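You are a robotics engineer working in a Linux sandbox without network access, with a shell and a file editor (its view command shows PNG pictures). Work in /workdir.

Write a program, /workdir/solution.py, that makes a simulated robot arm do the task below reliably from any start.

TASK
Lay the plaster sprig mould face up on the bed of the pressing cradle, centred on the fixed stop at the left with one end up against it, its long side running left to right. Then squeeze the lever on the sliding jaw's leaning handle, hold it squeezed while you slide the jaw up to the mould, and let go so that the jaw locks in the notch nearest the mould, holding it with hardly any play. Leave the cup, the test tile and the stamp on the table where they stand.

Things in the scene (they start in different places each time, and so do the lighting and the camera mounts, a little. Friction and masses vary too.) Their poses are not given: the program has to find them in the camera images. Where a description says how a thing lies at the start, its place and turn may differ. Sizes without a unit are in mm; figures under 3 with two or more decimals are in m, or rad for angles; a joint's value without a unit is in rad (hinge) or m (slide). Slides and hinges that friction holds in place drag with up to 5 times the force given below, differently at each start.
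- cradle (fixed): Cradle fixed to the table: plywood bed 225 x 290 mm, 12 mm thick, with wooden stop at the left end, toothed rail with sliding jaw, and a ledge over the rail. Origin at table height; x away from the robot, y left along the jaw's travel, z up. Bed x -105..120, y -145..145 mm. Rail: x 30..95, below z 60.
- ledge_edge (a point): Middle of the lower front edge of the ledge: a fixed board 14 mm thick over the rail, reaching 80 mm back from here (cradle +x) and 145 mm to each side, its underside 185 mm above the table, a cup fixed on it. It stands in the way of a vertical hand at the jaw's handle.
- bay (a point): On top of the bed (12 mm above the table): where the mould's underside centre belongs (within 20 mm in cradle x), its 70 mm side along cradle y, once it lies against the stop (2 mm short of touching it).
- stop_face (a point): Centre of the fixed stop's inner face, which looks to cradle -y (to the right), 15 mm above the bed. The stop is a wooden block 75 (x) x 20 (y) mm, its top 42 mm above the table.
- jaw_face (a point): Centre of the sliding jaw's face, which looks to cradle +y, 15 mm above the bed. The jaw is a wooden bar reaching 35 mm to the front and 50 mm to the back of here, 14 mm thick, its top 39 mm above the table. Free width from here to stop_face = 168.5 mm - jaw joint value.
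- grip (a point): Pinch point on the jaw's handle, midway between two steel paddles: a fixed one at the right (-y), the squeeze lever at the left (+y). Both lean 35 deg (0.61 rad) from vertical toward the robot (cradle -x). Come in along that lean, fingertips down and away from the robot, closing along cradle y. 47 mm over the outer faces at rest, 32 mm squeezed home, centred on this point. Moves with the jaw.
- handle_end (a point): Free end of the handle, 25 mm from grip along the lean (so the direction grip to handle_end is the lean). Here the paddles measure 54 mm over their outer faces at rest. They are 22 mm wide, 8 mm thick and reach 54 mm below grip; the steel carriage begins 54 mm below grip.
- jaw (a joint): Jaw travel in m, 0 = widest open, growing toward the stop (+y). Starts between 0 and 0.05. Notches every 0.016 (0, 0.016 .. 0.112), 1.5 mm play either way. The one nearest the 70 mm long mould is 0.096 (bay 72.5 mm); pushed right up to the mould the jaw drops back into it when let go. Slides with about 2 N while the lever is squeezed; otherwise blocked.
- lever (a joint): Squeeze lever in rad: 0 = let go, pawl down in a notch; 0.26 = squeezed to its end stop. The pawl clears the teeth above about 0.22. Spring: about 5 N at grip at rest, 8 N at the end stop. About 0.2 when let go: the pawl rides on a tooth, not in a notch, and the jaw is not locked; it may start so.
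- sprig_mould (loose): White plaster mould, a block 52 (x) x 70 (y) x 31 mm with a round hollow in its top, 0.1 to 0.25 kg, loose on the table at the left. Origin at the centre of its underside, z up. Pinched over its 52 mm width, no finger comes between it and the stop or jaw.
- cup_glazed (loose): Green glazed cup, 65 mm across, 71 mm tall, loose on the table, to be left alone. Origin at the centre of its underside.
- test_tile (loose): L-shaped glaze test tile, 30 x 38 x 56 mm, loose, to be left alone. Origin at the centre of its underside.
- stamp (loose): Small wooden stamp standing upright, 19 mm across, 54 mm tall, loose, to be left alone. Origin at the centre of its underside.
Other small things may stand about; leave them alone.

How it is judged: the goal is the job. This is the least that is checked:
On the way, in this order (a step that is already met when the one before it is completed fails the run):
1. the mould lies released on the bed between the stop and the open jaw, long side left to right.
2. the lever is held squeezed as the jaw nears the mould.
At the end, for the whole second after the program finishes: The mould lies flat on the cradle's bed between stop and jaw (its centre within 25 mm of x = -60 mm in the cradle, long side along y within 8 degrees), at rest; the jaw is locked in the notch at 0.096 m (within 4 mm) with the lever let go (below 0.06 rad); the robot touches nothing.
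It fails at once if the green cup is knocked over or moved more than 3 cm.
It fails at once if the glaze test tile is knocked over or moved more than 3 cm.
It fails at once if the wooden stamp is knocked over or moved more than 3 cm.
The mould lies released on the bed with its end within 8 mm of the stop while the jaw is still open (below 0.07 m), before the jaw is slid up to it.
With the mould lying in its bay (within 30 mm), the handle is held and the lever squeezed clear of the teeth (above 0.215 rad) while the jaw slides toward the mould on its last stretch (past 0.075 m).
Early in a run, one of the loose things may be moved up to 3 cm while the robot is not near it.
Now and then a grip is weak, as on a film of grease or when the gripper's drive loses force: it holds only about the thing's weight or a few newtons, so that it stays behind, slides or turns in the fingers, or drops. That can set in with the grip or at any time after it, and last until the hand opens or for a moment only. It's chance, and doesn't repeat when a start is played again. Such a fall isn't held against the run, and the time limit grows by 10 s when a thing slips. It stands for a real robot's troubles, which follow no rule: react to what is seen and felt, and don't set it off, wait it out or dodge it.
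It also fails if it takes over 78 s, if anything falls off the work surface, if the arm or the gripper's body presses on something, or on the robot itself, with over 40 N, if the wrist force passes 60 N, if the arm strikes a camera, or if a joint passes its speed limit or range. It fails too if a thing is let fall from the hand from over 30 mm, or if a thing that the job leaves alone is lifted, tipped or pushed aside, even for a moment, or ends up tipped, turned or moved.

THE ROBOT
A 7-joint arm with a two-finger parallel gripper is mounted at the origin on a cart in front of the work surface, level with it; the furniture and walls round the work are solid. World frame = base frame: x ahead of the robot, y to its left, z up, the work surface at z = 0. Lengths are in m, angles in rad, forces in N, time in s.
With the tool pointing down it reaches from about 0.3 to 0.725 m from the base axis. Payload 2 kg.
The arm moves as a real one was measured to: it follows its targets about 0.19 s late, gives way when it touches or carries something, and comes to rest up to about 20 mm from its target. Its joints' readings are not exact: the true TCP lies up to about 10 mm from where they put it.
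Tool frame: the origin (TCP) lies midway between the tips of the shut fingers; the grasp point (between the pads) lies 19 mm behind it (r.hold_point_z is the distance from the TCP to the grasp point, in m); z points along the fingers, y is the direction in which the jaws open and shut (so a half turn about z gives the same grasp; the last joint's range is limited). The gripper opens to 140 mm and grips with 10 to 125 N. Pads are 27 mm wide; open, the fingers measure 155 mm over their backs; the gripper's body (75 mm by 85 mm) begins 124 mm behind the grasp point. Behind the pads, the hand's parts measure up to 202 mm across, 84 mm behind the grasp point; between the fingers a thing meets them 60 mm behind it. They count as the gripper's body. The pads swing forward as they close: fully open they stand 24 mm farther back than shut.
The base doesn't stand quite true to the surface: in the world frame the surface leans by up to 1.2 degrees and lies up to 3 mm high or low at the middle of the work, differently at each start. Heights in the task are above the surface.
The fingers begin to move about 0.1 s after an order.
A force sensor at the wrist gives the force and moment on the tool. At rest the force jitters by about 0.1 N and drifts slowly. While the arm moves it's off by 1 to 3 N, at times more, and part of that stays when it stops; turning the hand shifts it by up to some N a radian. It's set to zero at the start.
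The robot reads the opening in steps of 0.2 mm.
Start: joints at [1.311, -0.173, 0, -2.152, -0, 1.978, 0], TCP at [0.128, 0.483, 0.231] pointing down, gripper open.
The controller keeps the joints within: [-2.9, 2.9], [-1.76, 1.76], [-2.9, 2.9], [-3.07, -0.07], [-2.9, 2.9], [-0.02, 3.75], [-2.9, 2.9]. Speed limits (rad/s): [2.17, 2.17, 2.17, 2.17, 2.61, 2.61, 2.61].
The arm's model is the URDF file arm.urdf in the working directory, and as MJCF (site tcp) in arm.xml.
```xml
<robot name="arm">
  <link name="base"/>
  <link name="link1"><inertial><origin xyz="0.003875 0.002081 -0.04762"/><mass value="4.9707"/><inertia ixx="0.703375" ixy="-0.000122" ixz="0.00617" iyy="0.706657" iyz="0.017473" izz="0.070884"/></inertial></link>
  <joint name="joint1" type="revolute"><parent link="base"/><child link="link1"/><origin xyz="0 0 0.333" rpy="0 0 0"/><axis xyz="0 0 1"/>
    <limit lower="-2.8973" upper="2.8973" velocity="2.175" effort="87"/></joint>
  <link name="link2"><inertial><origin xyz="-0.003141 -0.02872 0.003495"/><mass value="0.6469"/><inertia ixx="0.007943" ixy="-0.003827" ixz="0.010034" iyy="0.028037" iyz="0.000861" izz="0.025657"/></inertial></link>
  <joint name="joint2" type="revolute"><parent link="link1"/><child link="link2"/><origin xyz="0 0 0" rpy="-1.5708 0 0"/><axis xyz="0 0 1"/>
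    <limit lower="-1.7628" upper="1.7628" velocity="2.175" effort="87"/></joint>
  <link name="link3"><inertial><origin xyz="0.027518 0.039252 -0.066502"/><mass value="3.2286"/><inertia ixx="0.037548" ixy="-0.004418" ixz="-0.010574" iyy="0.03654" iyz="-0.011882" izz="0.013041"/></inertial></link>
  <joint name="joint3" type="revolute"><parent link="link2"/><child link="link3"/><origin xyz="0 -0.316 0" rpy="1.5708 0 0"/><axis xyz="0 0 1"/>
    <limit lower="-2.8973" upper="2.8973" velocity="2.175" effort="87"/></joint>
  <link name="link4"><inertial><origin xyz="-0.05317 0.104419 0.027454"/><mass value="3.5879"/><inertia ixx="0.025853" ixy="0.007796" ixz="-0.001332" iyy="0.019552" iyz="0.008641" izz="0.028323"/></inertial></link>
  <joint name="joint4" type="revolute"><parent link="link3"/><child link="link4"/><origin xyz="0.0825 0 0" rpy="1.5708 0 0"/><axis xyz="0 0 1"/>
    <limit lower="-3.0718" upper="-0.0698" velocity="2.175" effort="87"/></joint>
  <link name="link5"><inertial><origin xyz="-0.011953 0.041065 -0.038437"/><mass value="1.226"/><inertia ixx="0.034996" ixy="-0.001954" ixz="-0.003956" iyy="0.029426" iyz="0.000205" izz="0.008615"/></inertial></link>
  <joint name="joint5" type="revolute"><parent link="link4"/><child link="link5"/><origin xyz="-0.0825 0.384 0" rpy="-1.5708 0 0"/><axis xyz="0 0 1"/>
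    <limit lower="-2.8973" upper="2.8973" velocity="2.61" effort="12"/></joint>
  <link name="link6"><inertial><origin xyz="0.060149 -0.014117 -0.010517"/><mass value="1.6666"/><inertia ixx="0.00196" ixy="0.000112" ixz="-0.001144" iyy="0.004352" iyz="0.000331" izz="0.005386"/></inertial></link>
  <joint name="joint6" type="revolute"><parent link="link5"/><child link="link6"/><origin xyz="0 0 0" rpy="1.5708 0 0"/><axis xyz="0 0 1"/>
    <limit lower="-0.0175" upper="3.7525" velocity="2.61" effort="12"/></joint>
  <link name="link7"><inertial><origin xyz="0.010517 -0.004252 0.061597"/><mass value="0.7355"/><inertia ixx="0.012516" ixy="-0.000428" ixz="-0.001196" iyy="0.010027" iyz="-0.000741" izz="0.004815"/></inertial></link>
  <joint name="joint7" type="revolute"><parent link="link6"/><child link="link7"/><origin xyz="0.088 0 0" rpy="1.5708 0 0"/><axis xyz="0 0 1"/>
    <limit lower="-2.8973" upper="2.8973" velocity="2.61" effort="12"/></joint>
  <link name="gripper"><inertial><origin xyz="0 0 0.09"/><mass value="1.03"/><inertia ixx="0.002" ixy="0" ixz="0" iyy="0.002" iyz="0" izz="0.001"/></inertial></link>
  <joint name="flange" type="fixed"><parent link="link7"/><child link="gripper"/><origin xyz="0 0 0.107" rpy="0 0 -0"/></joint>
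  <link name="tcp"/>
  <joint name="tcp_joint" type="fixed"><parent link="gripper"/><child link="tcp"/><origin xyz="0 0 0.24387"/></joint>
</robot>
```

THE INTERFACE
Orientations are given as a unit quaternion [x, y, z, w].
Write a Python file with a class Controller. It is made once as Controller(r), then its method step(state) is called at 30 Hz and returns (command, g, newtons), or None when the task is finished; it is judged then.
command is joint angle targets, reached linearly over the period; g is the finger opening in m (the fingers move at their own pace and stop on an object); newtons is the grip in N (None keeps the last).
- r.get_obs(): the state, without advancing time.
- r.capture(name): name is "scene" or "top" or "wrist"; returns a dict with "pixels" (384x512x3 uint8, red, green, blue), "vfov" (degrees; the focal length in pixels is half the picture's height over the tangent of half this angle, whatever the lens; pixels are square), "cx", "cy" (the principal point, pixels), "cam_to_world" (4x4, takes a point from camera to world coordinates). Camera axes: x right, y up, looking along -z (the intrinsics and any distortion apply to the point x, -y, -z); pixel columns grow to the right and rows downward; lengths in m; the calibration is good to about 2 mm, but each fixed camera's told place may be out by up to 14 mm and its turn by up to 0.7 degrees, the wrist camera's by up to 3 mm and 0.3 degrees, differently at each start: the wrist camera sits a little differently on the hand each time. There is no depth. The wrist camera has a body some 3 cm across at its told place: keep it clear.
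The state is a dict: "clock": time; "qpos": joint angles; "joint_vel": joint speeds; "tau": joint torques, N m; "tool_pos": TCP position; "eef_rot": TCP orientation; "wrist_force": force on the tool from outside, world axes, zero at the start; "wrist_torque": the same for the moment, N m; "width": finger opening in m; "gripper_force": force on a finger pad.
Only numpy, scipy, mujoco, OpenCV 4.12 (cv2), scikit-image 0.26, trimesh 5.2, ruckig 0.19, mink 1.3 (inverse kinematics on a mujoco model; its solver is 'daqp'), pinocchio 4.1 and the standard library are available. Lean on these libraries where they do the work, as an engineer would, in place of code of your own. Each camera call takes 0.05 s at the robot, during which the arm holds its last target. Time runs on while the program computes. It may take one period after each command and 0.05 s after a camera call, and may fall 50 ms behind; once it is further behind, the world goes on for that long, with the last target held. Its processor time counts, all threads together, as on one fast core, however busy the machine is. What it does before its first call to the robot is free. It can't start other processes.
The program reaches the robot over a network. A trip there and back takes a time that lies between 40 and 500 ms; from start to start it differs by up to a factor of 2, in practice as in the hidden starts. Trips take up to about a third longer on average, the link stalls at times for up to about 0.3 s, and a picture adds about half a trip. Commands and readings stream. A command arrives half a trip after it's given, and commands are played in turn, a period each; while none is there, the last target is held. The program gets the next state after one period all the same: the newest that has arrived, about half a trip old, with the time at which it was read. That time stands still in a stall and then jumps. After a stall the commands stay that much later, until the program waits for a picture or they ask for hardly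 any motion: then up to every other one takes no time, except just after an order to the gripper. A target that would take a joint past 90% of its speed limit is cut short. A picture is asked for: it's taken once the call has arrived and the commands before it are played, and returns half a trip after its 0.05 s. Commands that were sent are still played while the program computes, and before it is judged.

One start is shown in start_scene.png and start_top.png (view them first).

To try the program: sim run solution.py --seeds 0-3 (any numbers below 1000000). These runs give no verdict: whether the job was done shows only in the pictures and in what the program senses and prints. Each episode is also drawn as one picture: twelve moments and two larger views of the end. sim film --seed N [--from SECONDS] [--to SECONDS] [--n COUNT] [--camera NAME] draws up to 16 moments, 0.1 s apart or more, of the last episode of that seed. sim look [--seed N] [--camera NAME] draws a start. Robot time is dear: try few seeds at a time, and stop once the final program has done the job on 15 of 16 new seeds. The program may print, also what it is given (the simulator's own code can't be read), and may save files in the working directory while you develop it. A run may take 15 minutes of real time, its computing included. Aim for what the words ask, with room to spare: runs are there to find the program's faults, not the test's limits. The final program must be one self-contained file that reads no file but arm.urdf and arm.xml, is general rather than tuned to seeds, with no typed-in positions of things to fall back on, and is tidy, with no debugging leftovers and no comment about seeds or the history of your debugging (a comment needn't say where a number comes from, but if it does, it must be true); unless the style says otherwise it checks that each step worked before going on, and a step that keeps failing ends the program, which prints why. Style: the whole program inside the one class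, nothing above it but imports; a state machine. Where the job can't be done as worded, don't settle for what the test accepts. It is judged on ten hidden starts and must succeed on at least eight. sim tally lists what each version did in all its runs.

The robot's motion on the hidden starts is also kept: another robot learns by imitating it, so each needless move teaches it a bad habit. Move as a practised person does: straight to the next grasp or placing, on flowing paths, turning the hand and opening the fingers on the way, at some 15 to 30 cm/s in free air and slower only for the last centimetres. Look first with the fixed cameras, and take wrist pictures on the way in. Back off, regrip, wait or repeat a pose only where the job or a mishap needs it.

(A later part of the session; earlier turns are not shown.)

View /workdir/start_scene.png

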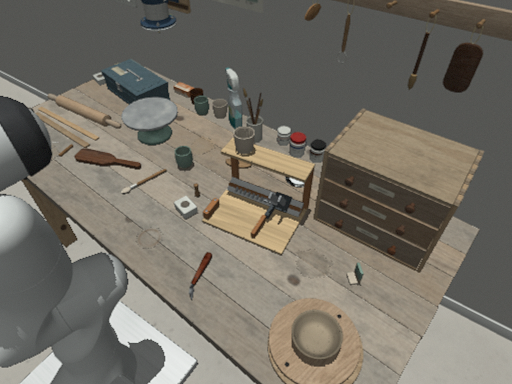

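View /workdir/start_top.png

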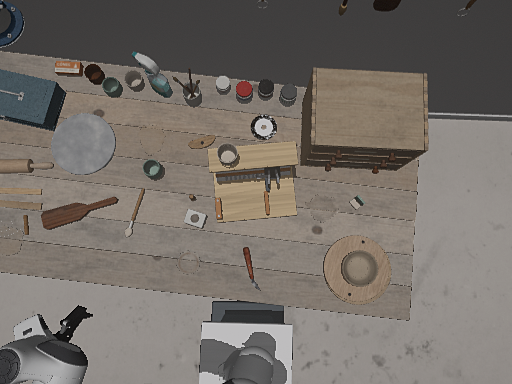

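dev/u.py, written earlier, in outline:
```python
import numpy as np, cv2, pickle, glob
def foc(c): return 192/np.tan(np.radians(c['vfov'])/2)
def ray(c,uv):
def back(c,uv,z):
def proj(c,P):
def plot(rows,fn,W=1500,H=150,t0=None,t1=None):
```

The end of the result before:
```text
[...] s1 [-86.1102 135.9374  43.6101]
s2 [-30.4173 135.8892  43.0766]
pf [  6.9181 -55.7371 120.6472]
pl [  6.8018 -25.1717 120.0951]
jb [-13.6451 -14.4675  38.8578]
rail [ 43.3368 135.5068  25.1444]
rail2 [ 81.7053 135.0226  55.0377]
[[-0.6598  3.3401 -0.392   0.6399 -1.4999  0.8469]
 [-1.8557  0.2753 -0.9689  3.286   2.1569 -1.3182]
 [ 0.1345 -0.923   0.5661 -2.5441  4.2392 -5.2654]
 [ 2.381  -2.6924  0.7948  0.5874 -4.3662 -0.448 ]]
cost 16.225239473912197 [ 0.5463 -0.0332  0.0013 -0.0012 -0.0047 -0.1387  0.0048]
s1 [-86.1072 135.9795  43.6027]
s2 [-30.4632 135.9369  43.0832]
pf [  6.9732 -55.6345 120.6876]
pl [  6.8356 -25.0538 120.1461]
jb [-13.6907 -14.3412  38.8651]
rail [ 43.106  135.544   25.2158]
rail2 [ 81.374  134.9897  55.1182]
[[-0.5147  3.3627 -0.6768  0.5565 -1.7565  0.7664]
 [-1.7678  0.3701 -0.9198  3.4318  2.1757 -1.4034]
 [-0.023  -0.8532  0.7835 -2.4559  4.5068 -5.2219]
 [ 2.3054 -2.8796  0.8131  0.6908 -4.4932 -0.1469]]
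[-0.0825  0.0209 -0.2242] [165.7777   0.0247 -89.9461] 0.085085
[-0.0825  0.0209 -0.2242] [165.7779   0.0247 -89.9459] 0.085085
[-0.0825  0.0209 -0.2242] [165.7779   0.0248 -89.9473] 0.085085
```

```bash
cd /workdir/dev; cat > id.py <<'E'
from u import *
import mujoco
from scipy.optimize import least_squares
log,p=pickle.load(open('../data/survey.pkl','rb'))
m=mujoco.MjModel.from_xml_path('../arm.xml'); d=mujoco.MjData(m)
t=np.array([l[0]['clock'] for l in log]); q=np.array([l[0]['qpos'] for l in log]); c=np.array([l[1] for l in log]);v=np.array([l[0]['joint_vel'] for l in log]);tau=np.array([l[0]['tau'] for l in log])
G=[];Js=[]
for qq in q:
    d.qpos[:]=qq; d.qvel[:]=0; mujoco.mj_forward(m,d); G.append(d.qfrc_bias.copy()); J=np.zeros((6,7)); mujoco.mj_jacSite(m,d,J[:3],J[3:],0); Js.append(J)
G=np.array(G); n=np.arange(len(t))/30
plot([('j%d tau-g, 30*err'%(j+1),[(n,tau[:,j]-G[:,j]),(n,np.clip(30*(np.roll(c[:,j],9)-q[:,j]),-4,4)),(n,5*v[:,j])]) for j in range(7)],'../m1.png',t0=.4,t1=15,H=170)
for i in range(1,len(t)):
    if t[i]-t[i-1]>.3 and i>5: print(i,c[i-1]-q[i],tau[i]-G[i], np.abs(v[i]).max())
E
python id.py
```

View /workdir/m1.png

```text
73 [-0.031   0.0055  0.0318  0.0177  0.0042 -0.0012  0.021 ] [-1.5951 -0.9543  0.871   1.8492  0.4286  0.4895  0.4641] 0.00040150695125744216
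121 [-0.0278 -0.0138  0.0286 -0.0085  0.0008  0.0105  0.0223] [-1.6123 -1.7155  0.9197  0.5524  0.3017  0.6581  0.5086] 0.0014486444526649878
193 [-0.0305 -0.0234  0.0312  0.0015  0.0007 -0.0339  0.0224] [-1.7794 -2.6584  0.8446  1.263   0.3736 -0.8971  0.4422] 0.0011999894324204383
265 [-0.0291 -0.0355  0.0298 -0.027  -0.0003  0.0157  0.0226] [-1.6034 -2.8532  0.866   0.1718  0.1824  0.7914  0.4452] 0.0005691555276548257
334 [-0.0042 -0.0299  0.0008 -0.0195 -0.0134  0.0145 -0.0191] [-0.1839 -1.9795 -0.2158  0.1255 -0.7495  0.6934 -0.4802] 0.0013227657132208277
397 [-0.0304 -0.031   0.0288 -0.0193  0.036   0.0149 -0.0445] [-1.2817 -1.6769  0.8358  0.1846  0.8133  0.6577 -0.5829] 0.0007471530673163365
445 [-0.0274  0.0068  0.0279  0.0117  0.025   0.0132 -0.0345] [-1.4506 -0.267   1.0105  1.7204  0.7627  0.6266 -0.4523] 0.0007540368339730291
514 [-0.0645  0.0142  0.0574  0.0238  0.0393 -0.0427 -0.0443] [-1.5241 -0.4117  1.1688  2.1223  0.5424 -0.7422 -0.5724] 0.0009890462350060263
```

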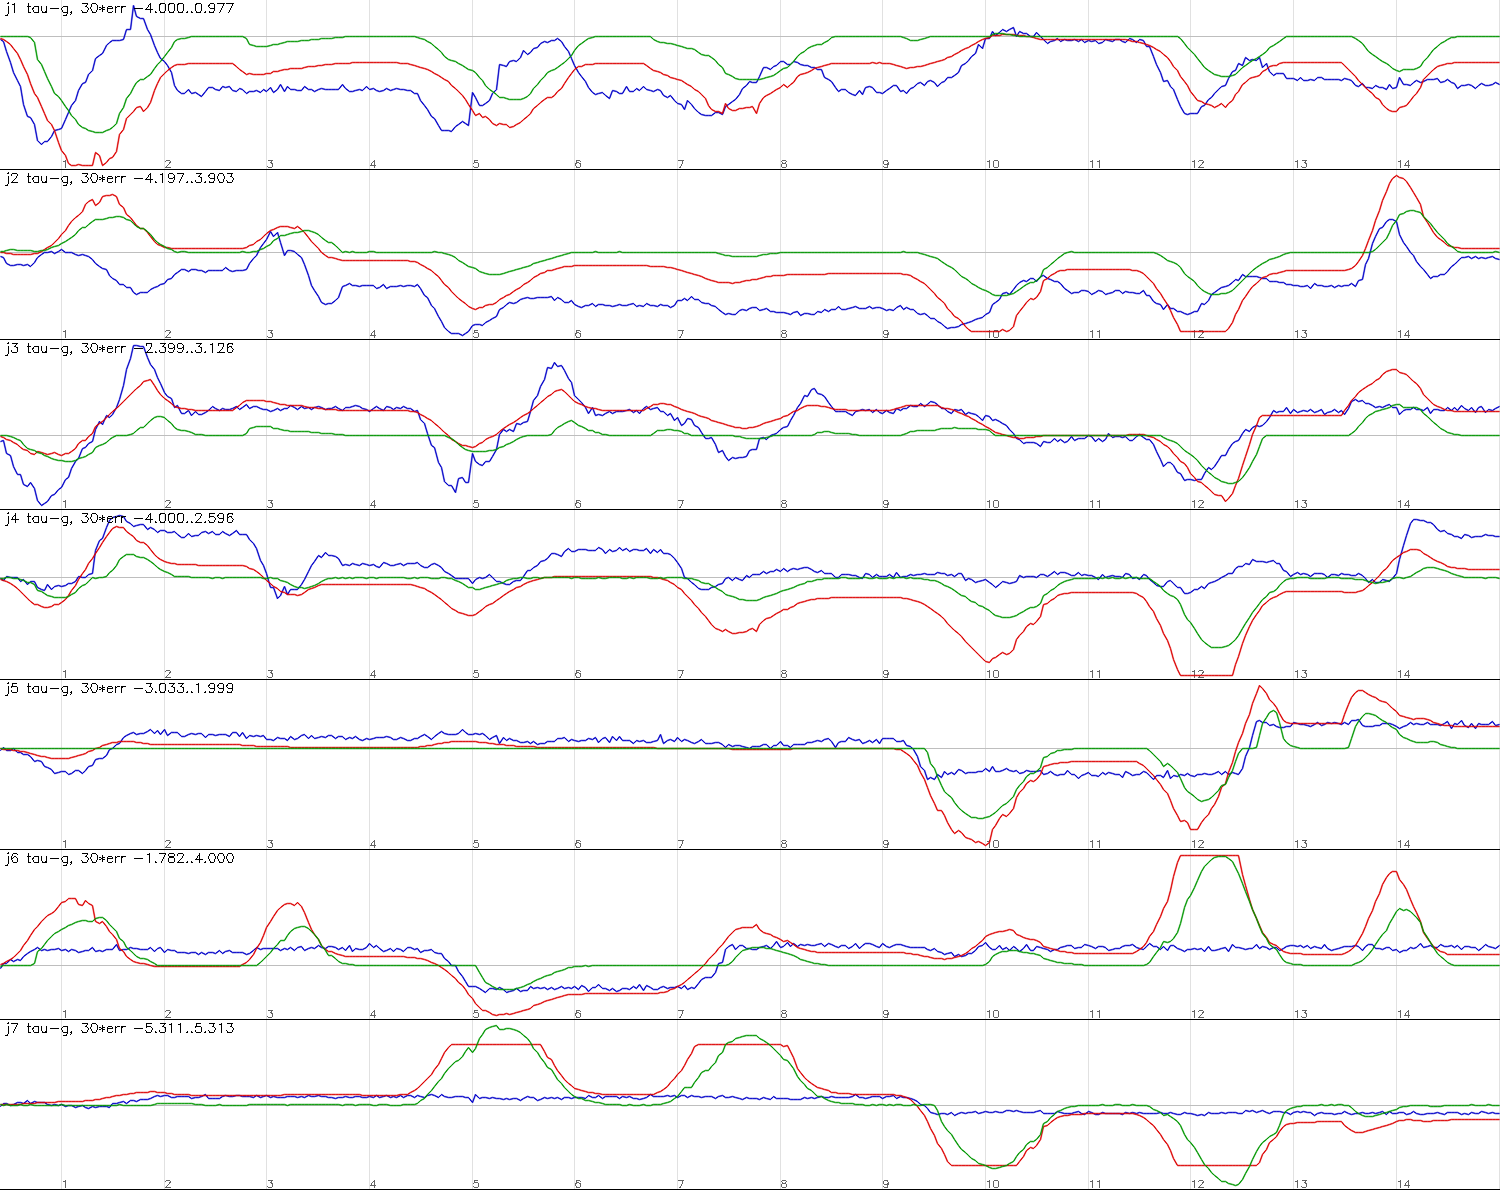

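```bash
cd /workdir/dev; cat >> id.py <<'E'
idx=[i for i in range(15,520) if np.abs(c[i]-c[i-12]).max()<1e-3 and np.abs(v[i]).max()<.004]
print(len(idx))
# gravity regressors for extra payload
def res(x):
    r=[]
    for i in idx:
        J=Js[i]; K=np.diag(x[:7])+J.T@np.diag([x[7]]*3+[x[8]]*3)@J
        r+=list(K@(c[i]-q[i])+x[9:16]*0+x[16]*J[2]-(tau[i]-G[i])+x[9:16])
    return np.array(r)
s=least_squares(res,np.r_[40,30,50,25,35,25,10,750,15,np.zeros(8)]); print(s.x, np.sqrt(np.mean(s.fun**2)))
for i in idx[::6]:
    J=Js[i];x=s.x; K=np.diag(x[:7])+J.T@np.diag([x[7]]*3+[x[8]]*3)@J; print(i,K@(c[i]-q[i]), np.linalg.eigvalsh(np.linalg.inv((J@np.linalg.inv(K)@J.T)[:3,:3])))
E
python id.py | tail -22
cat > cond.py <<'E'
from u import *
import mujoco
from scipy.optimize import least_squares
from scipy.spatial.transform import Rotation as Rot
m=mujoco.MjModel.from_xml_path('../arm.xml'); d=mujoco.MjData(m)
def fk(q):
    d.qpos[:]=q; mujoco.mj_kinematics(m,d); mujoco.mj_comPos(m,d); J=np.zeros((6,7)); mujoco.mj_jacSite(m,d,J[:3],J[3:],0)
    return d.site_xpos[0].copy(), d.site_xmat[0].reshape(3,3).copy(),J
def ori(yaw,tilt=0): return (Rot.from_euler('z',yaw)*Rot.from_euler('y',-tilt)*Rot.from_euler('x',np.pi)).as_matrix()
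def ik(p,R,q,n=30):
    q=q.copy()
    for i in range(n):
        p0,R0,J=fk(q); e=np.r_[p-p0,Rot.from_matrix(R@R0.T).as_rotvec()]
        dq=J.T@np.linalg.solve(J@J.T+1e-5*np.eye(6),e); q+=dq*min(1,.1/np.abs(dq).max()) if np.abs(dq).max()>0 else 0
    return q
if __name__=='__main__':
  for ox,oy,a in [(.53,0,0),(.55,-.03,-.16),(.58,.02,.17),(.58,-.05,-.17),(.61,0,0),(.56,.04,-.17),(.56,-.05,.17)]:
    C=Rot.from_euler('z',a).as_matrix(); W=lambda *p:np.array([ox,oy,0])+C@np.array(p)
    print('cradle',ox,oy,a)
    q=ik(W(-.06,.09,.02),ori(a-np.pi/2),np.array([0,.1,0,-2.3,0,2.4,1.5]))
    N=60
    for s in np.linspace(0,1,N): q=ik(W(-.06,.09,.02)*(1-s)+s*W(-.02,-.08,.155),ori(a-np.pi/2*(1-s),.61*s),q,3)
    print(' pre',q)
    for s in np.linspace(0,1,20): q=ik(W(-.02,-.08,.155)*(1-s)+s*W(.03,-.08,.087),ori(a,.61),q,3)
    print(' grip',q); mx=0
    for s in np.linspace(0,.1,21):
        q1=ik(W(.03,-.08+s,.087),ori(a,.61),q,5); mx=max(mx,np.abs(q1-q).max()/.005); q=q1
    print(' end',q,'max rad/m',mx, np.linalg.svd(fk(q)[2])[1][-1])
E
python cond.py
```

```text
73 [-0.031   0.0055  0.0318  0.0177  0.0042 -0.0012  0.021 ] [-1.5951 -0.9543  0.871   1.8492  0.4286  0.4895  0.4641] 0.00040150695125744216
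121 [-0.0278 -0.0138  0.0286 -0.0085  0.0008  0.0105  0.0223] [-1.6123 -1.7155  0.9197  0.5524  0.3017  0.6581  0.5086] 0.0014486444526649878
193 [-0.0305 -0.0234  0.0312  0.0015  0.0007 -0.0339  0.0224] [-1.7794 -2.6584  0.8446  1.263   0.3736 -0.8971  0.4422] 0.0011999894324204383
265 [-0.0291 -0.0355  0.0298 -0.027  -0.0003  0.0157  0.0226] [-1.6034 -2.8532  0.866   0.1718  0.1824  0.7914  0.4452] 0.0005691555276548257
334 [-0.0042 -0.0299  0.0008 -0.0195 -0.0134  0.0145 -0.0191] [-0.1839 -1.9795 -0.2158  0.1255 -0.7495  0.6934 -0.4802] 0.0013227657132208277
397 [-0.0304 -0.031   0.0288 -0.0193  0.036   0.0149 -0.0445] [-1.2817 -1.6769  0.8358  0.1846  0.8133  0.6577 -0.5829] 0.0007471530673163365
445 [-0.0274  0.0068  0.0279  0.0117  0.025   0.0132 -0.0345] [-1.4506 -0.267   1.0105  1.7204  0.7627  0.6266 -0.4523] 0.0007540368339730291
514 [-0.0645  0.0142  0.0574  0.0238  0.0393 -0.0427 -0.0443] [-1.5241 -0.4117  1.1688  2.1223  0.5424 -0.7422 -0.5724] 0.0009890462350060263
10
[ 47.0036  45.0955  48.5918  52.7348  32.2091 -53.2106  15.3384  -3.7379   6.6267  -0.2199  -0.1007  -0.3614   0.3264   0.0711   0.9995   0.0399   1.2648] 0.12822368388914257
116 [-1.4471 -0.7173  1.2412 -0.3549  0.1636 -0.4772  0.4893] [   71.3252    74.5799 22524.8409]
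333 [-0.0127 -1.4679  0.2382 -0.9124 -0.599  -0.6253 -0.4552] [-11021.9208     87.7332    126.9387]
cradle 0.53 0 0
 pre [ 0.2685 -0.4447 -0.6382 -2.88   -0.5932  3.0788  0.1836]
 grip [ 1.1959 -0.1056 -1.4916 -2.7673 -0.3834  3.3562  0.0724]
 end [ 0.6341 -0.0331 -0.4734 -2.7848  0.4501  3.3834 -0.3149] max rad/m 18.809996622650658 0.02349357404670291
cradle 0.55 -0.03 -0.16
 pre [ 0.1056 -0.3716 -0.483  -2.8389 -0.7155  3.0924  0.4638]
 grip [-0.4502  0.0097  0.153  -2.7369 -0.3549  3.3655  0.2332]
 end [ 0.1477  0.0887  0.1177 -2.5313  1.3898  3.393  -1.0346] max rad/m 20.164953696757724 0.011924799732990694
cradle 0.58 0.02 0.17
 pre [ 0.6617 -0.2997 -0.8557 -2.705   0.0637  3.0752 -0.4698]
 grip [ 1.8565 -0.2573 -1.9704 -2.5687  0.2658  3.2548 -0.6399]
 end [ 2.1935 -0.1382 -2.0674 -2.6361  0.4001  3.3277 -0.5027] max rad/m 6.119491875079941 0.03149574050580589
cradle 0.58 -0.05 -0.17
 pre [ 0.166  -0.2725 -0.5246 -2.7574 -0.5423  3.1162  0.3239]
 grip [ 2.2242 -0.1017 -2.4109 -2.6398  0.2381  3.3314 -0.2887]
 end [ 3.7603 -0.1405 -3.5957 -2.5273  1.0066  3.3075 -0.6852] max rad/m 17.156240789245913 0.015172306590277266
cradle 0.61 0 0
 pre [ 0.4689 -0.1899 -0.6424 -2.6722  0.0298  3.12   -0.2295]
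 grip [ 2.3244 -0.1934 -2.434  -2.5233  0.2547  3.281  -0.4213]
 end [ 3.3262 -0.1496 -3.1884 -2.5248  0.4913  3.2976 -0.3686] max rad/m 12.249737534932237 0.03375296641120896
cradle 0.56 0.04 -0.17
 pre [ 0.06   -0.3528 -0.255  -2.8161 -0.8646  3.055   0.8046]
 grip [-0.2764  0.0374  0.0198 -2.4867 -1.7567  3.1914  1.6854]
 end [-0.1433  0.0455  0.1476 -2.4854 -1.4959  3.0363  1.6349] max rad/m 3.4344351997599 0.061932585116930595
cradle 0.56 -0.05 0.17
 pre [ 0.6358 -0.3789 -1.0028 -2.695   0.0524  3.0096 -0.6393]
 grip [ 1.5402 -0.3284 -1.8211 -2.5762  0.2154  3.1995 -0.7711]
 end [ 1.5729 -0.2199 -1.6289 -2.697   0.3158  3.3113 -0.622 ] max rad/m 2.0014463688768913 0.04035679918424188
```

```bash
cd /workdir/dev; cat > cond2.py <<'E'
from cond import *
lo=np.array([-2.8,-1.7,-2.8,-3.02,-2.8,0,-2.8]);hi=np.array([2.8,1.7,2.8,-.1,2.8,3.68,2.8])
rng=np.random.default_rng(0)
def ikref(p,R,q,ref,n=20):
    q=q.copy()
    for i in range(n):
        p0,R0,J=fk(q); e=np.r_[p-p0,Rot.from_matrix(R@R0.T).as_rotvec()]
        Ji=J.T@np.linalg.inv(J@J.T+1e-6*np.eye(6)); dq=Ji@e+.5*(np.eye(7)-Ji@J)@(ref-q); q+=dq*min(1,.2/(np.abs(dq).max()+1e-9))
    return q
for ox,oy,a in [(.52,0,0),(.55,-.03,-.16),(.58,.02,.17),(.58,-.05,-.17),(.61,0,0),(.56,.04,-.17),(.56,-.05,.17)]:
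    C=Rot.from_euler('z',a).as_matrix(); W=lambda *p:np.array([ox,oy,0])+C@np.array(p)
    print('cradle',ox,oy,a); out=[]
    q0=ik(W(-.06,.09,.02),ori(a-np.pi/2),np.array([0,.1,0,-2.3,0,2.4,1.5]))
    for k in range(60):
        q1=rng.uniform(-1.8,1.8); q5=rng.uniform(-2,2)
        q=ik(W(-.015,-.08,.15),ori(a,.61),np.array([q1,rng.uniform(-.8,.5),-q1,-2.7,q5,rng.uniform(2.6,3.5),-q5])); P=[q]
        for s in np.linspace(0,1,8): P.append(ik(W(-.015,-.08,.15)*(1-s)+s*W(.03,-.08,.087),ori(a,.61),P[-1],4))
        for s in np.linspace(0,.1,11): P.append(ik(W(.03,-.08+s,.087),ori(a,.61),P[-1],4))
        P=np.array(P)
        if (P<lo).any() or (P>hi).any(): continue
        L=np.linalg.norm(np.diff(P,axis=0),axis=1).sum(); sm=min(np.linalg.svd(fk(x)[2])[1][-1] for x in P)
        out.append((L+.3*np.linalg.norm(P[0]-q0),L,sm,P))
    out.sort(key=lambda o:o[0])
    for o in out[:4]: print('  %.2f %.2f %.3f'%o[:3],o[3][0].round(2),o[3][9].round(2),o[3][-1].round(2))
E
python cond2.py
```

```text
cradle 0.52 0 0
  1.81 1.04 0.110 [ 0.83 -0.95 -1.25 -2.78 -1.51  2.55  0.76] [ 1.17 -0.84 -1.58 -2.62 -1.79  2.65  1.  ] [ 1.37 -0.81 -1.5  -2.65 -1.85  2.53  1.3 ]
  1.98 1.25 0.075 [ 0.76 -0.79 -1.19 -2.78 -1.42  2.71  0.74] [ 1.18 -0.58 -1.61 -2.6  -1.75  2.89  1.09] [ 1.35 -0.56 -1.5  -2.63 -1.81  2.75  1.38]
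  2.00 1.28 0.072 [ 0.75 -0.78 -1.19 -2.78 -1.41  2.72  0.74] [ 1.19 -0.56 -1.61 -2.59 -1.75  2.91  1.1 ] [ 1.34 -0.54 -1.5  -2.63 -1.81  2.77  1.39]
  2.06 1.34 0.063 [ 0.73 -0.76 -1.17 -2.79 -1.39  2.74  0.73] [ 1.2  -0.5  -1.62 -2.59 -1.74  2.96  1.12] [ 1.34 -0.49 -1.49 -2.62 -1.8   2.82  1.41]
cradle 0.55 -0.03 -0.16
  1.97 1.26 0.070 [ 0.78 -0.68 -1.17 -2.72 -1.46  2.71  0.96] [ 1.26 -0.47 -1.66 -2.53 -1.75  2.89  1.29] [ 1.48 -0.45 -1.61 -2.53 -1.74  2.76  1.51]
  1.98 1.26 0.070 [ 0.78 -0.68 -1.17 -2.72 -1.46  2.72  0.96] [ 1.26 -0.46 -1.67 -2.53 -1.75  2.9   1.29] [ 1.48 -0.44 -1.61 -2.53 -1.74  2.76  1.51]
  2.23 1.15 0.086 [-2.33  0.73  1.94 -2.72 -1.49  2.66  0.97] [-1.9   0.57  1.51 -2.54 -1.77  2.8   1.25] [-1.67  0.55  1.55 -2.54 -1.77  2.67  1.48]
  2.47 1.33 0.062 [-1.18 -0.65  1.13 -2.72  1.48  2.68 -1.1 ] [-1.67 -0.39  1.65 -2.53  1.75  2.89 -1.42] [-1.55 -0.42  1.77 -2.51  1.68  3.02 -1.13]
cradle 0.58 0.02 0.17
  1.80 0.83 0.019 [-0.61 -0.19  0.54 -2.59  1.12  2.9  -1.25] [-0.57  0.13  0.58 -2.42  1.31  3.1  -1.49] [-0.46  0.13  0.71 -2.44  1.51  3.26 -1.49]
  1.83 1.01 0.113 [ 1.14 -0.82 -1.45 -2.56 -1.37  2.68  0.55] [ 1.48 -0.79 -1.78 -2.4  -1.6   2.78  0.75] [ 1.61 -0.73 -1.7  -2.46 -1.74  2.71  1.08]
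  1.84 0.92 0.028 [-0.26 -0.17  0.19 -2.61  1.01  2.95 -1.18] [-0.2   0.11  0.2  -2.41  1.37  3.06 -1.53] [-0.08  0.1   0.33 -2.43  1.55  3.21 -1.51]
  1.84 0.92 0.028 [-0.25 -0.17  0.19 -2.61  1.01  2.95 -1.18] [-0.19  0.11  0.19 -2.41  1.38  3.06 -1.53] [-0.07  0.1   0.32 -2.43  1.55  3.21 -1.51]
cradle 0.58 -0.05 -0.17
  2.11 1.39 0.056 [ 0.86 -0.55 -1.26 -2.63 -1.39  2.81  0.92] [ 1.46 -0.42 -1.86 -2.43 -1.67  2.96  1.23] [ 1.64 -0.41 -1.8  -2.43 -1.69  2.82  1.45]
  2.49 1.33 0.066 [-1.34 -0.56  1.22 -2.62  1.45  2.72 -1.12] [-1.89 -0.43  1.8  -2.44  1.7   2.86 -1.38] [-1.73 -0.46  1.88 -2.43  1.63  2.98 -1.1 ]
  2.50 1.46 0.049 [-2.29  0.54  1.89 -2.63 -1.37  2.82  0.92] [-1.66  0.39  1.25 -2.43 -1.66  2.98  1.24] [-1.49  0.39  1.32 -2.43 -1.68  2.84  1.45]
  2.64 1.59 0.039 [-2.31  0.51  1.9  -2.63 -1.35  2.85  0.91] [-1.62  0.35  1.2  -2.43 -1.65  3.02  1.25] [-1.45  0.34  1.28 -2.43 -1.67  2.88  1.46]
cradle 0.61 0 0
  1.85 1.04 0.099 [ 1.17 -0.65 -1.45 -2.51 -1.39  2.75  0.79] [ 1.58 -0.65 -1.85 -2.34 -1.63  2.81  1.  ] [ 1.75 -0.62 -1.81 -2.36 -1.7   2.71  1.27]
  1.96 1.17 0.082 [ 1.15 -0.57 -1.45 -2.52 -1.33  2.82  0.77] [ 1.63 -0.56 -1.92 -2.34 -1.58  2.9   1.  ] [ 1.8  -0.53 -1.87 -2.36 -1.67  2.8   1.28]
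  2.02 1.07 0.095 [-1.98  0.63  1.69 -2.52 -1.38  2.76  0.79] [-1.55  0.64  1.27 -2.34 -1.62  2.83  1.  ] [-1.39  0.6   1.32 -2.36 -1.7   2.73  1.27]
  2.07 1.12 0.088 [-1.98  0.6   1.69 -2.52 -1.35  2.79  0.78] [-1.53  0.6   1.25 -2.34 -1.6   2.86  1.  ] [-1.37  0.56  1.3  -2.36 -1.68  2.77  1.28]
cradle 0.56 0.04 -0.17
  2.06 1.49 0.024 [ 0.4  -0.36 -0.62 -2.75 -1.18  2.97  1.04] [ 0.32  0.05 -0.57 -2.48 -1.78  3.21  1.72] [ 0.45  0.05 -0.45 -2.49 -1.47  3.06  1.63]
  2.06 1.49 0.024 [ 0.41 -0.36 -0.63 -2.75 -1.19  2.97  1.05] [ 0.33  0.05 -0.59 -2.48 -1.78  3.22  1.72] [ 0.47  0.05 -0.47 -2.49 -1.47  3.06  1.63]
  2.10 1.55 0.027 [ 0.25 -0.33 -0.47 -2.77 -1.08  3.02  0.97] [ 0.11  0.04 -0.37 -2.48 -1.77  3.21  1.7 ] [ 0.24  0.05 -0.24 -2.49 -1.48  3.05  1.63]
  2.16 1.45 0.047 [ 0.9  -0.62 -1.08 -2.72 -1.47  2.67  1.19] [ 1.43 -0.28 -1.65 -2.53 -1.73  2.95  1.53] [ 1.74 -0.31 -1.69 -2.49 -1.64  2.77  1.64]
cradle 0.56 -0.05 0.17
  1.57 0.67 0.043 [-1.12  0.14  0.59 -2.16 -2.44  3.64  1.85] [-0.96  0.35  0.53 -2.06 -2.54  3.49  1.93] [-0.9   0.21  0.63 -2.25 -2.45  3.37  2.01]
  1.78 0.85 0.050 [-0.46 -0.18  0.21 -2.59  1.06  2.83 -1.37] [-0.41  0.09  0.24 -2.43  1.33  2.96 -1.62] [-0.29  0.03  0.36 -2.5   1.56  3.1  -1.64]
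  1.79 0.98 0.118 [ 1.   -0.96 -1.46 -2.56 -1.32  2.61  0.32] [ 1.3  -0.91 -1.74 -2.42 -1.53  2.73  0.5 ] [ 1.38 -0.83 -1.67 -2.52 -1.71  2.71  0.86]
  1.80 0.89 0.051 [-0.31 -0.18  0.06 -2.6   1.01  2.85 -1.34] [-0.25  0.09  0.07 -2.43  1.35  2.95 -1.63] [-0.12  0.03  0.2  -2.5   1.56  3.09 -1.64]
```

```bash
cd /workdir/dev; sed -i 's/^idx=.*/idx=[i for i in range(15,520) if t[i]-t[i-1]>.3]/; s/K@(c\[i\]-q\[i\])/K@(c[i-1]-q[i])/g; s/idx\[::6\]/idx/' id.py; python id.py | tail -11
```

```text
514 [-0.0645  0.0142  0.0574  0.0238  0.0393 -0.0427 -0.0443] [-1.5241 -0.4117  1.1688  2.1223  0.5424 -0.7422 -0.5724] 0.0009890462350060263
8
[18.7622 43.0496 25.9588 44.9115 21.2563 25.4204 13.2641  3.9602  5.0924 -0.7867 -0.8948  0.031   1.0182  0.0775  0.247   0.0453  0.0099] 0.24798654545430965
73 [-0.6936  0.1635  0.717   0.8739  0.1853  0.0353  0.394 ] [ 43.8444  69.7243 370.3925]
121 [-0.6318 -0.6904  0.6416 -0.2879  0.1241  0.3525  0.4102] [ 42.7426  64.778  407.0673]
193 [-0.6832 -0.98    0.7009  0.0252  0.1013 -0.9137  0.411 ] [ 45.9365  69.8476 389.7866]
265 [-0.6544 -1.6676  0.6663 -1.0769  0.0766  0.5237  0.4098] [ 52.827   69.4805 448.4989]
334 [ 0.0546 -1.4016  0.1668 -0.7622 -0.4162  0.4918 -0.3723] [ 64.207   75.1315 611.9201]
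397 [-0.5244 -1.4715  0.8149 -0.728   0.6992  0.5032 -0.6495] [  64.9387   83.5972 1725.7031]
445 [-0.481   0.1835  0.7823  0.6519  0.4619  0.4241 -0.5301] [  62.4954   73.6432 1488.0739]
514 [-1.1233  0.5457  1.5625  1.1096  0.8023 -1.1257 -0.6634] [ 62.5605  80.0901 957.949 ]
```

```bash
cd /workdir/dev; cat >> id.py <<'E'
print('----')
for kx,off in ((400,0),(750,0),(400,.244),(750,.244)):
  print(kx,off)
  for i in idx:
    d.qpos[:]=q[i]; mujoco.mj_forward(m,d); J=np.zeros((6,7)); pt=d.site_xpos[0]-off*d.site_xmat[0].reshape(3,3)[:,2]; mujoco.mj_jac(m,d,J[:3],J[3:],pt,m.site_bodyid[0])
    K=np.diag([40,30,50,25,35,25,10])+J.T@np.diag([kx]*3+[15]*3)@J; print(i,(K@(c[i-1]-q[i])).round(2),(tau[i-4:i+3]-G[i-4:i+3]).mean(0).round(2), np.linalg.eigvalsh(np.linalg.inv((Js[i]@np.linalg.inv(K)@Js[i].T)[:3,:3])).round(0))
E
python id.py | sed -n '/----/,$p'
```

```text
----
400 0
73 [-1.15 -1.66  1.69  2.99  0.6   1.35  0.55] [-1.71 -0.95  0.84  1.84  0.43  0.45  0.52] [473. 478. 703.]
121 [-1.   -2.05  1.6   1.44  0.49  1.04  0.56] [-1.65 -1.74  0.93  0.52  0.31  0.66  0.54] [468. 476. 726.]
193 [-1.31 -2.24  1.47  0.41  0.37 -1.47  0.56] [-1.76 -2.71  0.82  1.15  0.29 -0.86  0.53] [473. 482. 717.]
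265 [-1.32 -2.93  1.34  0.8   0.3   0.89  0.55] [-1.7  -2.82  0.83  0.07  0.23  0.75  0.53] [473. 495. 760.]
334 [-0.18 -2.5   0.19  1.25 -1.13  1.01 -0.54] [-0.14 -2.05 -0.09  0.06 -0.8   0.66 -0.54] [473. 523. 904.]
397 [-1.51 -2.81  1.46  1.83  1.09  1.42 -0.62] [-1.34 -1.7   0.84  0.15  0.75  0.68 -0.54] [ 466.  559. 1628.]
445 [-1.85 -2.06  0.91  3.84  0.92  1.84 -0.56] [-1.52 -0.28  0.89  1.72  0.74  0.65 -0.55] [ 465.  541. 1411.]
514 [-2.31 -1.27  3.2   2.73  1.55 -0.73 -0.67] [-1.59 -0.5   1.11  2.18  0.54 -0.67 -0.54] [ 468.  523. 1315.]
750 0
73 [-0.77 -3.11  2.07  5.07  0.75  2.42  0.55] [-1.71 -0.95  0.84  1.84  0.43  0.45  0.52] [ 823.  828. 1053.]
121 [-0.61 -3.28  2.01  2.68  0.62  1.51  0.56] [-1.65 -1.74  0.93  0.52  0.31  0.66  0.54] [ 818.  826. 1076.]
193 [-1.1  -3.7   1.68  0.86  0.45 -1.9   0.56] [-1.76 -2.71  0.82  1.15  0.29 -0.86  0.53] [ 823.  832. 1067.]
265 [-1.17 -4.24  1.49  1.78  0.36  1.01  0.55] [-1.7  -2.82  0.83  0.07  0.23  0.75  0.53] [ 823.  845. 1110.]
334 [-0.55 -3.65 -0.07  2.51 -1.38  1.28 -0.54] [-0.14 -2.05 -0.09  0.06 -0.8   0.66 -0.54] [ 823.  873. 1254.]
397 [-1.9  -4.14  1.3   3.54  1.12  2.02 -0.62] [-1.34 -1.7   0.84  0.15  0.75  0.68 -0.54] [ 816.  909. 1978.]
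445 [-2.61 -3.8   0.31  6.7   1.15  2.96 -0.56] [-1.52 -0.28  0.89  1.72  0.74  0.65 -0.55] [ 815.  891. 1761.]
514 [-2.3  -2.64  3.3   4.55  1.79 -0.31 -0.67] [-1.59 -0.5   1.11  2.18  0.54 -0.67 -0.54] [ 818.  873. 1665.]
400 0.244
73 [-1.48 -0.95  1.35  1.96  0.43  0.5   0.55] [-1.71 -0.95  0.84  1.84  0.43  0.45  0.52] [267. 329. 644.]
121 [-1.38 -1.76  1.19  0.7   0.34  0.62  0.56] [-1.65 -1.74  0.93  0.52  0.31  0.66  0.54] [259. 337. 666.]
193 [-1.49 -2.8   1.29  1.25  0.28 -0.79  0.56] [-1.76 -2.71  0.82  1.15  0.29 -0.86  0.53] [265. 335. 661.]
265 [-1.41 -3.04  1.24  0.17  0.24  0.74  0.55] [-1.7  -2.82  0.83  0.07  0.23  0.75  0.53] [261. 359. 711.]
334 [ 0.07 -2.25  0.32  0.19 -0.85  0.71 -0.54] [-0.14 -2.05 -0.09  0.06 -0.8   0.66 -0.54] [258. 363. 872.]
397 [-1.35 -2.04  1.43  0.23  1.1   0.86 -0.62] [-1.34 -1.7   0.84  0.15  0.75  0.68 -0.54] [ 228.  368. 1683.]
445 [-1.36 -0.67  1.22  1.91  0.82  0.81 -0.56] [-1.52 -0.28  0.89  1.72  0.74  0.65 -0.55] [ 221.  363. 1481.]
514 [-2.62 -0.47  2.93  2.15  1.24 -0.86 -0.67] [-1.59 -0.5   1.11  2.18  0.54 -0.67 -0.54] [ 246.  301. 1414.]
750 0.244
73 [-1.39 -1.78  1.43  3.14  0.44  0.83  0.55] [-1.71 -0.95  0.84  1.84  0.43  0.45  0.52] [369. 474. 981.]
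121 [-1.31 -2.73  1.24  1.29  0.34  0.73  0.56] [-1.65 -1.74  0.93  0.52  0.31  0.66  0.54] [363. 498. 999.]
193 [-1.43 -4.75  1.34  2.44  0.28 -0.62  0.56] [-1.76 -2.71  0.82  1.15  0.29 -0.86  0.53] [369. 484. 997.]
265 [-1.35 -4.44  1.31  0.58  0.24  0.72  0.55] [-1.7  -2.82  0.83  0.07  0.23  0.75  0.53] [ 368.  519. 1045.]
334 [-0.07 -3.18  0.18  0.52 -0.85  0.7  -0.54] [-0.14 -2.05 -0.09  0.06 -0.8   0.66 -0.54] [ 368.  515. 1206.]
397 [-1.59 -2.69  1.25  0.54  1.14  0.98 -0.62] [-1.34 -1.7   0.84  0.15  0.75  0.68 -0.54] [ 339.  534. 2064.]
445 [-1.71 -1.21  0.89  3.08  0.95  1.04 -0.56] [-1.52 -0.28  0.89  1.72  0.74  0.65 -0.55] [ 330.  549. 1877.]
514 [-2.89 -1.13  2.81  3.45  1.22 -0.56 -0.67] [-1.59 -0.5   1.11  2.18  0.54 -0.67 -0.54] [ 357.  431. 1833.]
```

```bash
cd /workdir/dev; cat > id2.py <<'E'
from u import *
import mujoco
from scipy.optimize import least_squares
log,p=pickle.load(open('../data/survey.pkl','rb'))
m=mujoco.MjModel.from_xml_path('../arm.xml'); d=mujoco.MjData(m)
t=np.array([l[0]['clock'] for l in log]); q=np.array([l[0]['qpos'] for l in log]); c=np.array([l[1] for l in log]);v=np.array([l[0]['joint_vel'] for l in log]);tau=np.array([l[0]['tau'] for l in log])
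b=[1]+[i for i in range(5,len(t)) if t[i]-t[i-1]>.3]
G=[];Js=[];Ms=[];Cs=[]
for qq,vv in zip(q,v):
    d.qpos[:]=qq; d.qvel[:]=0; mujoco.mj_forward(m,d); G.append(d.qfrc_bias.copy()); J=np.zeros((6,7)); mujoco.mj_jacBody(m,d,J[:3],J[3:],m.site_bodyid[0]); Js.append(J)
G=np.array(G);Js=np.array(Js)
segs=list(zip(b[:-1],b[1:]))[:7]
def res(x,full=False):
    r=[];T=[]
    for k,(i0,i1) in enumerate(segs):
        I=np.arange(i0,i1); tc=np.median(t[I]-I/30)+I/30+x[18+k]
        cc=np.stack([np.interp(t[I],tc,c[I,j]) for j in range(7)],1); J=Js[I]
        K=np.diag(x[:7])+J.transpose(0,2,1)@np.diag([x[7]]*3+[x[8]]*3)@J
        D=np.diag(x[9:16])+J.transpose(0,2,1)@np.diag([x[16]]*3+[x[17]]*3)@J
        T.append((K@(cc-q[I])[...,None]-D@v[I][...,None])[...,0]); r.append(T[-1]-(tau[I]-G[I])+x[25:32])
    if full: return np.vstack(T)
    return np.concatenate(r).ravel()
x0=np.r_[40,30,50,25,35,25,10,400,15,4,6,5,5,3,2,1,37,2,[.3]*7,np.zeros(7)]
s=least_squares(lambda y:res(np.r_[x0[:9],y]),x0[9:],loss='soft_l1',f_scale=.2); print(s.x,np.median(np.abs(s.fun)))
s=least_squares(lambda y:res(np.r_[x0[:18],y]),x0[18:],loss='soft_l1',f_scale=.2); print(s.x,np.median(np.abs(s.fun)))
# friction: tau - inverse dynamics
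from scipy.signal import savgol_filter
A=[];Y=[]
for i0,i1 in segs:
    I=np.arange(i0,i1); tt=np.arange(t[i0],t[i1-1],1/30); f=lambda a:np.stack([np.interp(tt,t[I],a[I,j]) for j in range(7)],1)
    Q,V,Ta=f(q),f(v),f(tau); Ac=savgol_filter(V,7,3,1,1/30,axis=0)
    for qq,vv,aa,ta in zip(Q,V,Ac,Ta):
        d.qpos[:]=qq; d.qvel[:]=vv; d.qacc[:]=aa; mujoco.mj_inverse(m,d); y=ta-d.qfrc_inverse; J=np.zeros((6,7)); mujoco.mj_jacBody(m,d,J[:3],J[3:],m.site_bodyid[0])
        for j in range(7):
            if abs(vv[j])>.02:
                a=np.zeros(22); a[j]=np.sign(vv[j]); a[7+j]=vv[j]; a[14+j]=1 if j in(1,3,5) else 0; a[21]=J[2,j]; A.append(a);Y.append(y[j])
x=np.linalg.lstsq(np.array(A),np.array(Y),rcond=None)[0]; print('fc',x[:7],'\nfv',x[7:14],'\noff',x[14:],np.std(np.array(A)@x-Y))
E
python id2.py
```

```text
[ 5.3232  6.8188  5.9425  5.6542  3.095   2.5458  1.1457 39.4746  2.0884  0.3946  0.4037  0.3861  0.3994  0.3862  0.411   0.371  -0.213   0.1143 -0.3255
 -0.1125 -0.0009 -0.035  -0.0162] 0.06391132079779027
[ 0.4044  0.4157  0.3946  0.4075  0.3941  0.4236  0.3845 -0.1647  0.13   -0.3526 -0.0934 -0.0065 -0.0535 -0.0184] 0.07416974327045796
fc [1.6397 1.0872 0.7773 0.9132 0.7588 0.7288 0.5477] 
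fv [-0.7953 -0.2759 -0.5166  0.0739 -0.0788 -0.1481 -0.0881] 
off [ 0.      0.5984 -0.     -1.0011  0.     -0.5076  0.      4.5413] 0.14513469084403094
```

```bash
cd /workdir/dev; cat > feat.py <<'E'
from u import *
log,p=pickle.load(open('../data/survey.pkl','rb'))
W=[c['pixels'] for c in p if c['name']=='wrist']
ims=[W[0],W[1],W[3],W[5]]+[cv2.resize(cv2.imread('../pics/look_%d.png'%i)[120:312,100:356,::-1],None,fx=2,fy=2) for i in (9,12,13)]
rows=[]
for im in ims:
    L=np.log(cv2.GaussianBlur(im.astype(np.float32),(0,0),1.0)+4)
    rg=L[...,0]-L[...,1]; gb=L[...,1]-L[...,2]; print(np.median(rg),np.median(gb))
    rg-=np.median(rg); gb-=np.median(gb)
    g=lambda a:np.repeat(np.clip(128+a*128,0,255).astype(np.uint8)[...,None],3,2)
    rows.append(cv2.resize(np.hstack([im[...,::-1],g(gb/.35),g(rg/.5),g(-(rg+gb)/.2)]),None,fx=.7,fy=.6))
cv2.imwrite('../m1.png',np.vstack(rows))
E
python feat.py
```

View /workdir/m1.png

```text
0.081092834 0.07131958
0.07875538 0.06870198
0.087925434 0.081632376
0.10447264 0.0962615
0.09626603 0.13269854
0.076007366 0.103490114
0.09432769 0.11752033
```

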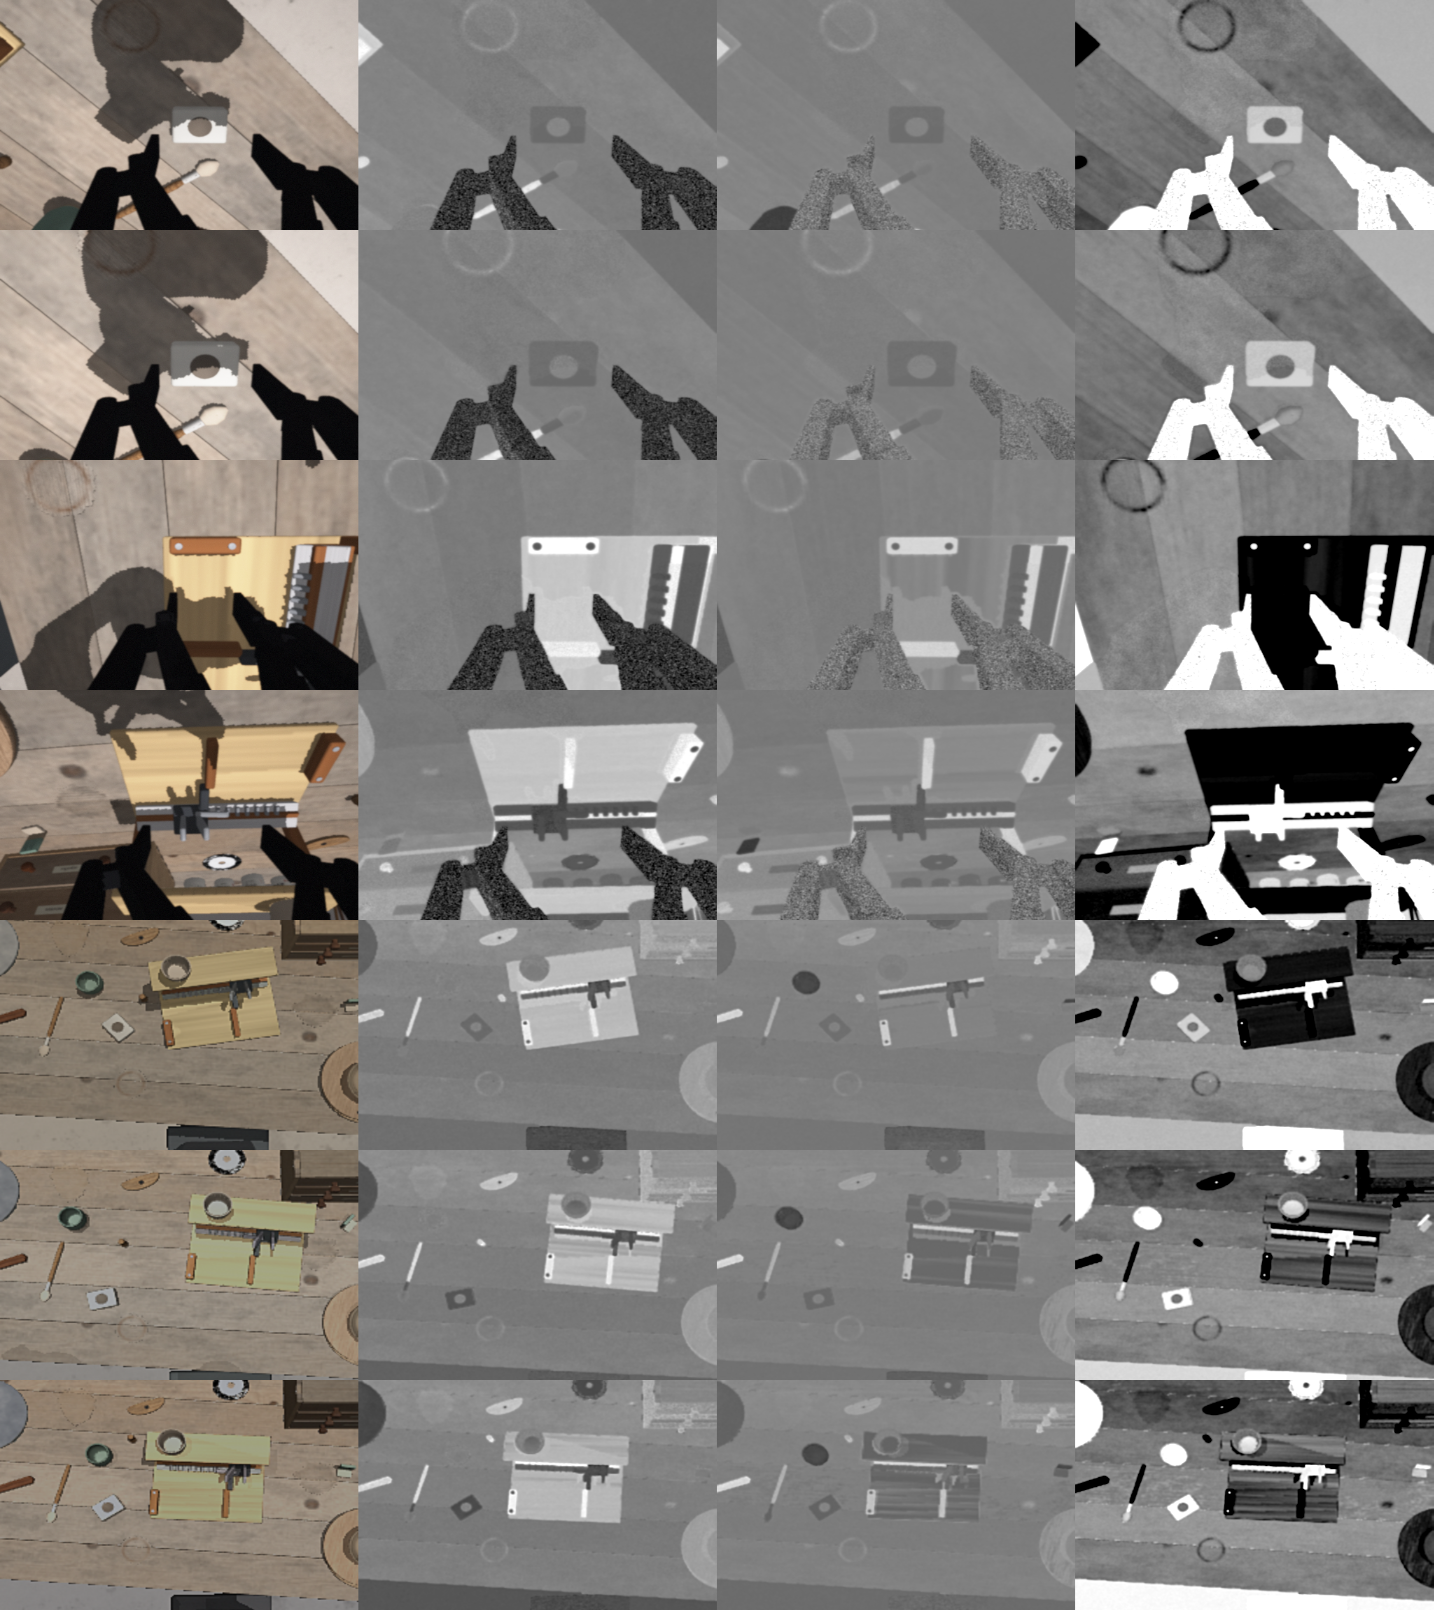

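```bash
cd /workdir; mkdir -p data/top; for s in $(seq 0 39); do f=$(sim look --seed $s --camera top | awk '{print $2}'); mv $f data/top/$s.png; done; python -c "
import cv2,numpy as np
im=[cv2.imread(f'data/top/{i}.png')[130:290,120:350] for i in range(40)]
cv2.imwrite('m1.png',np.vstack([np.hstack(im[i:i+7]+[im[0]*0]*(7-len(im[i:i+7]))) for i in range(0,40,7)]))
"
```

View /workdir/m1.png

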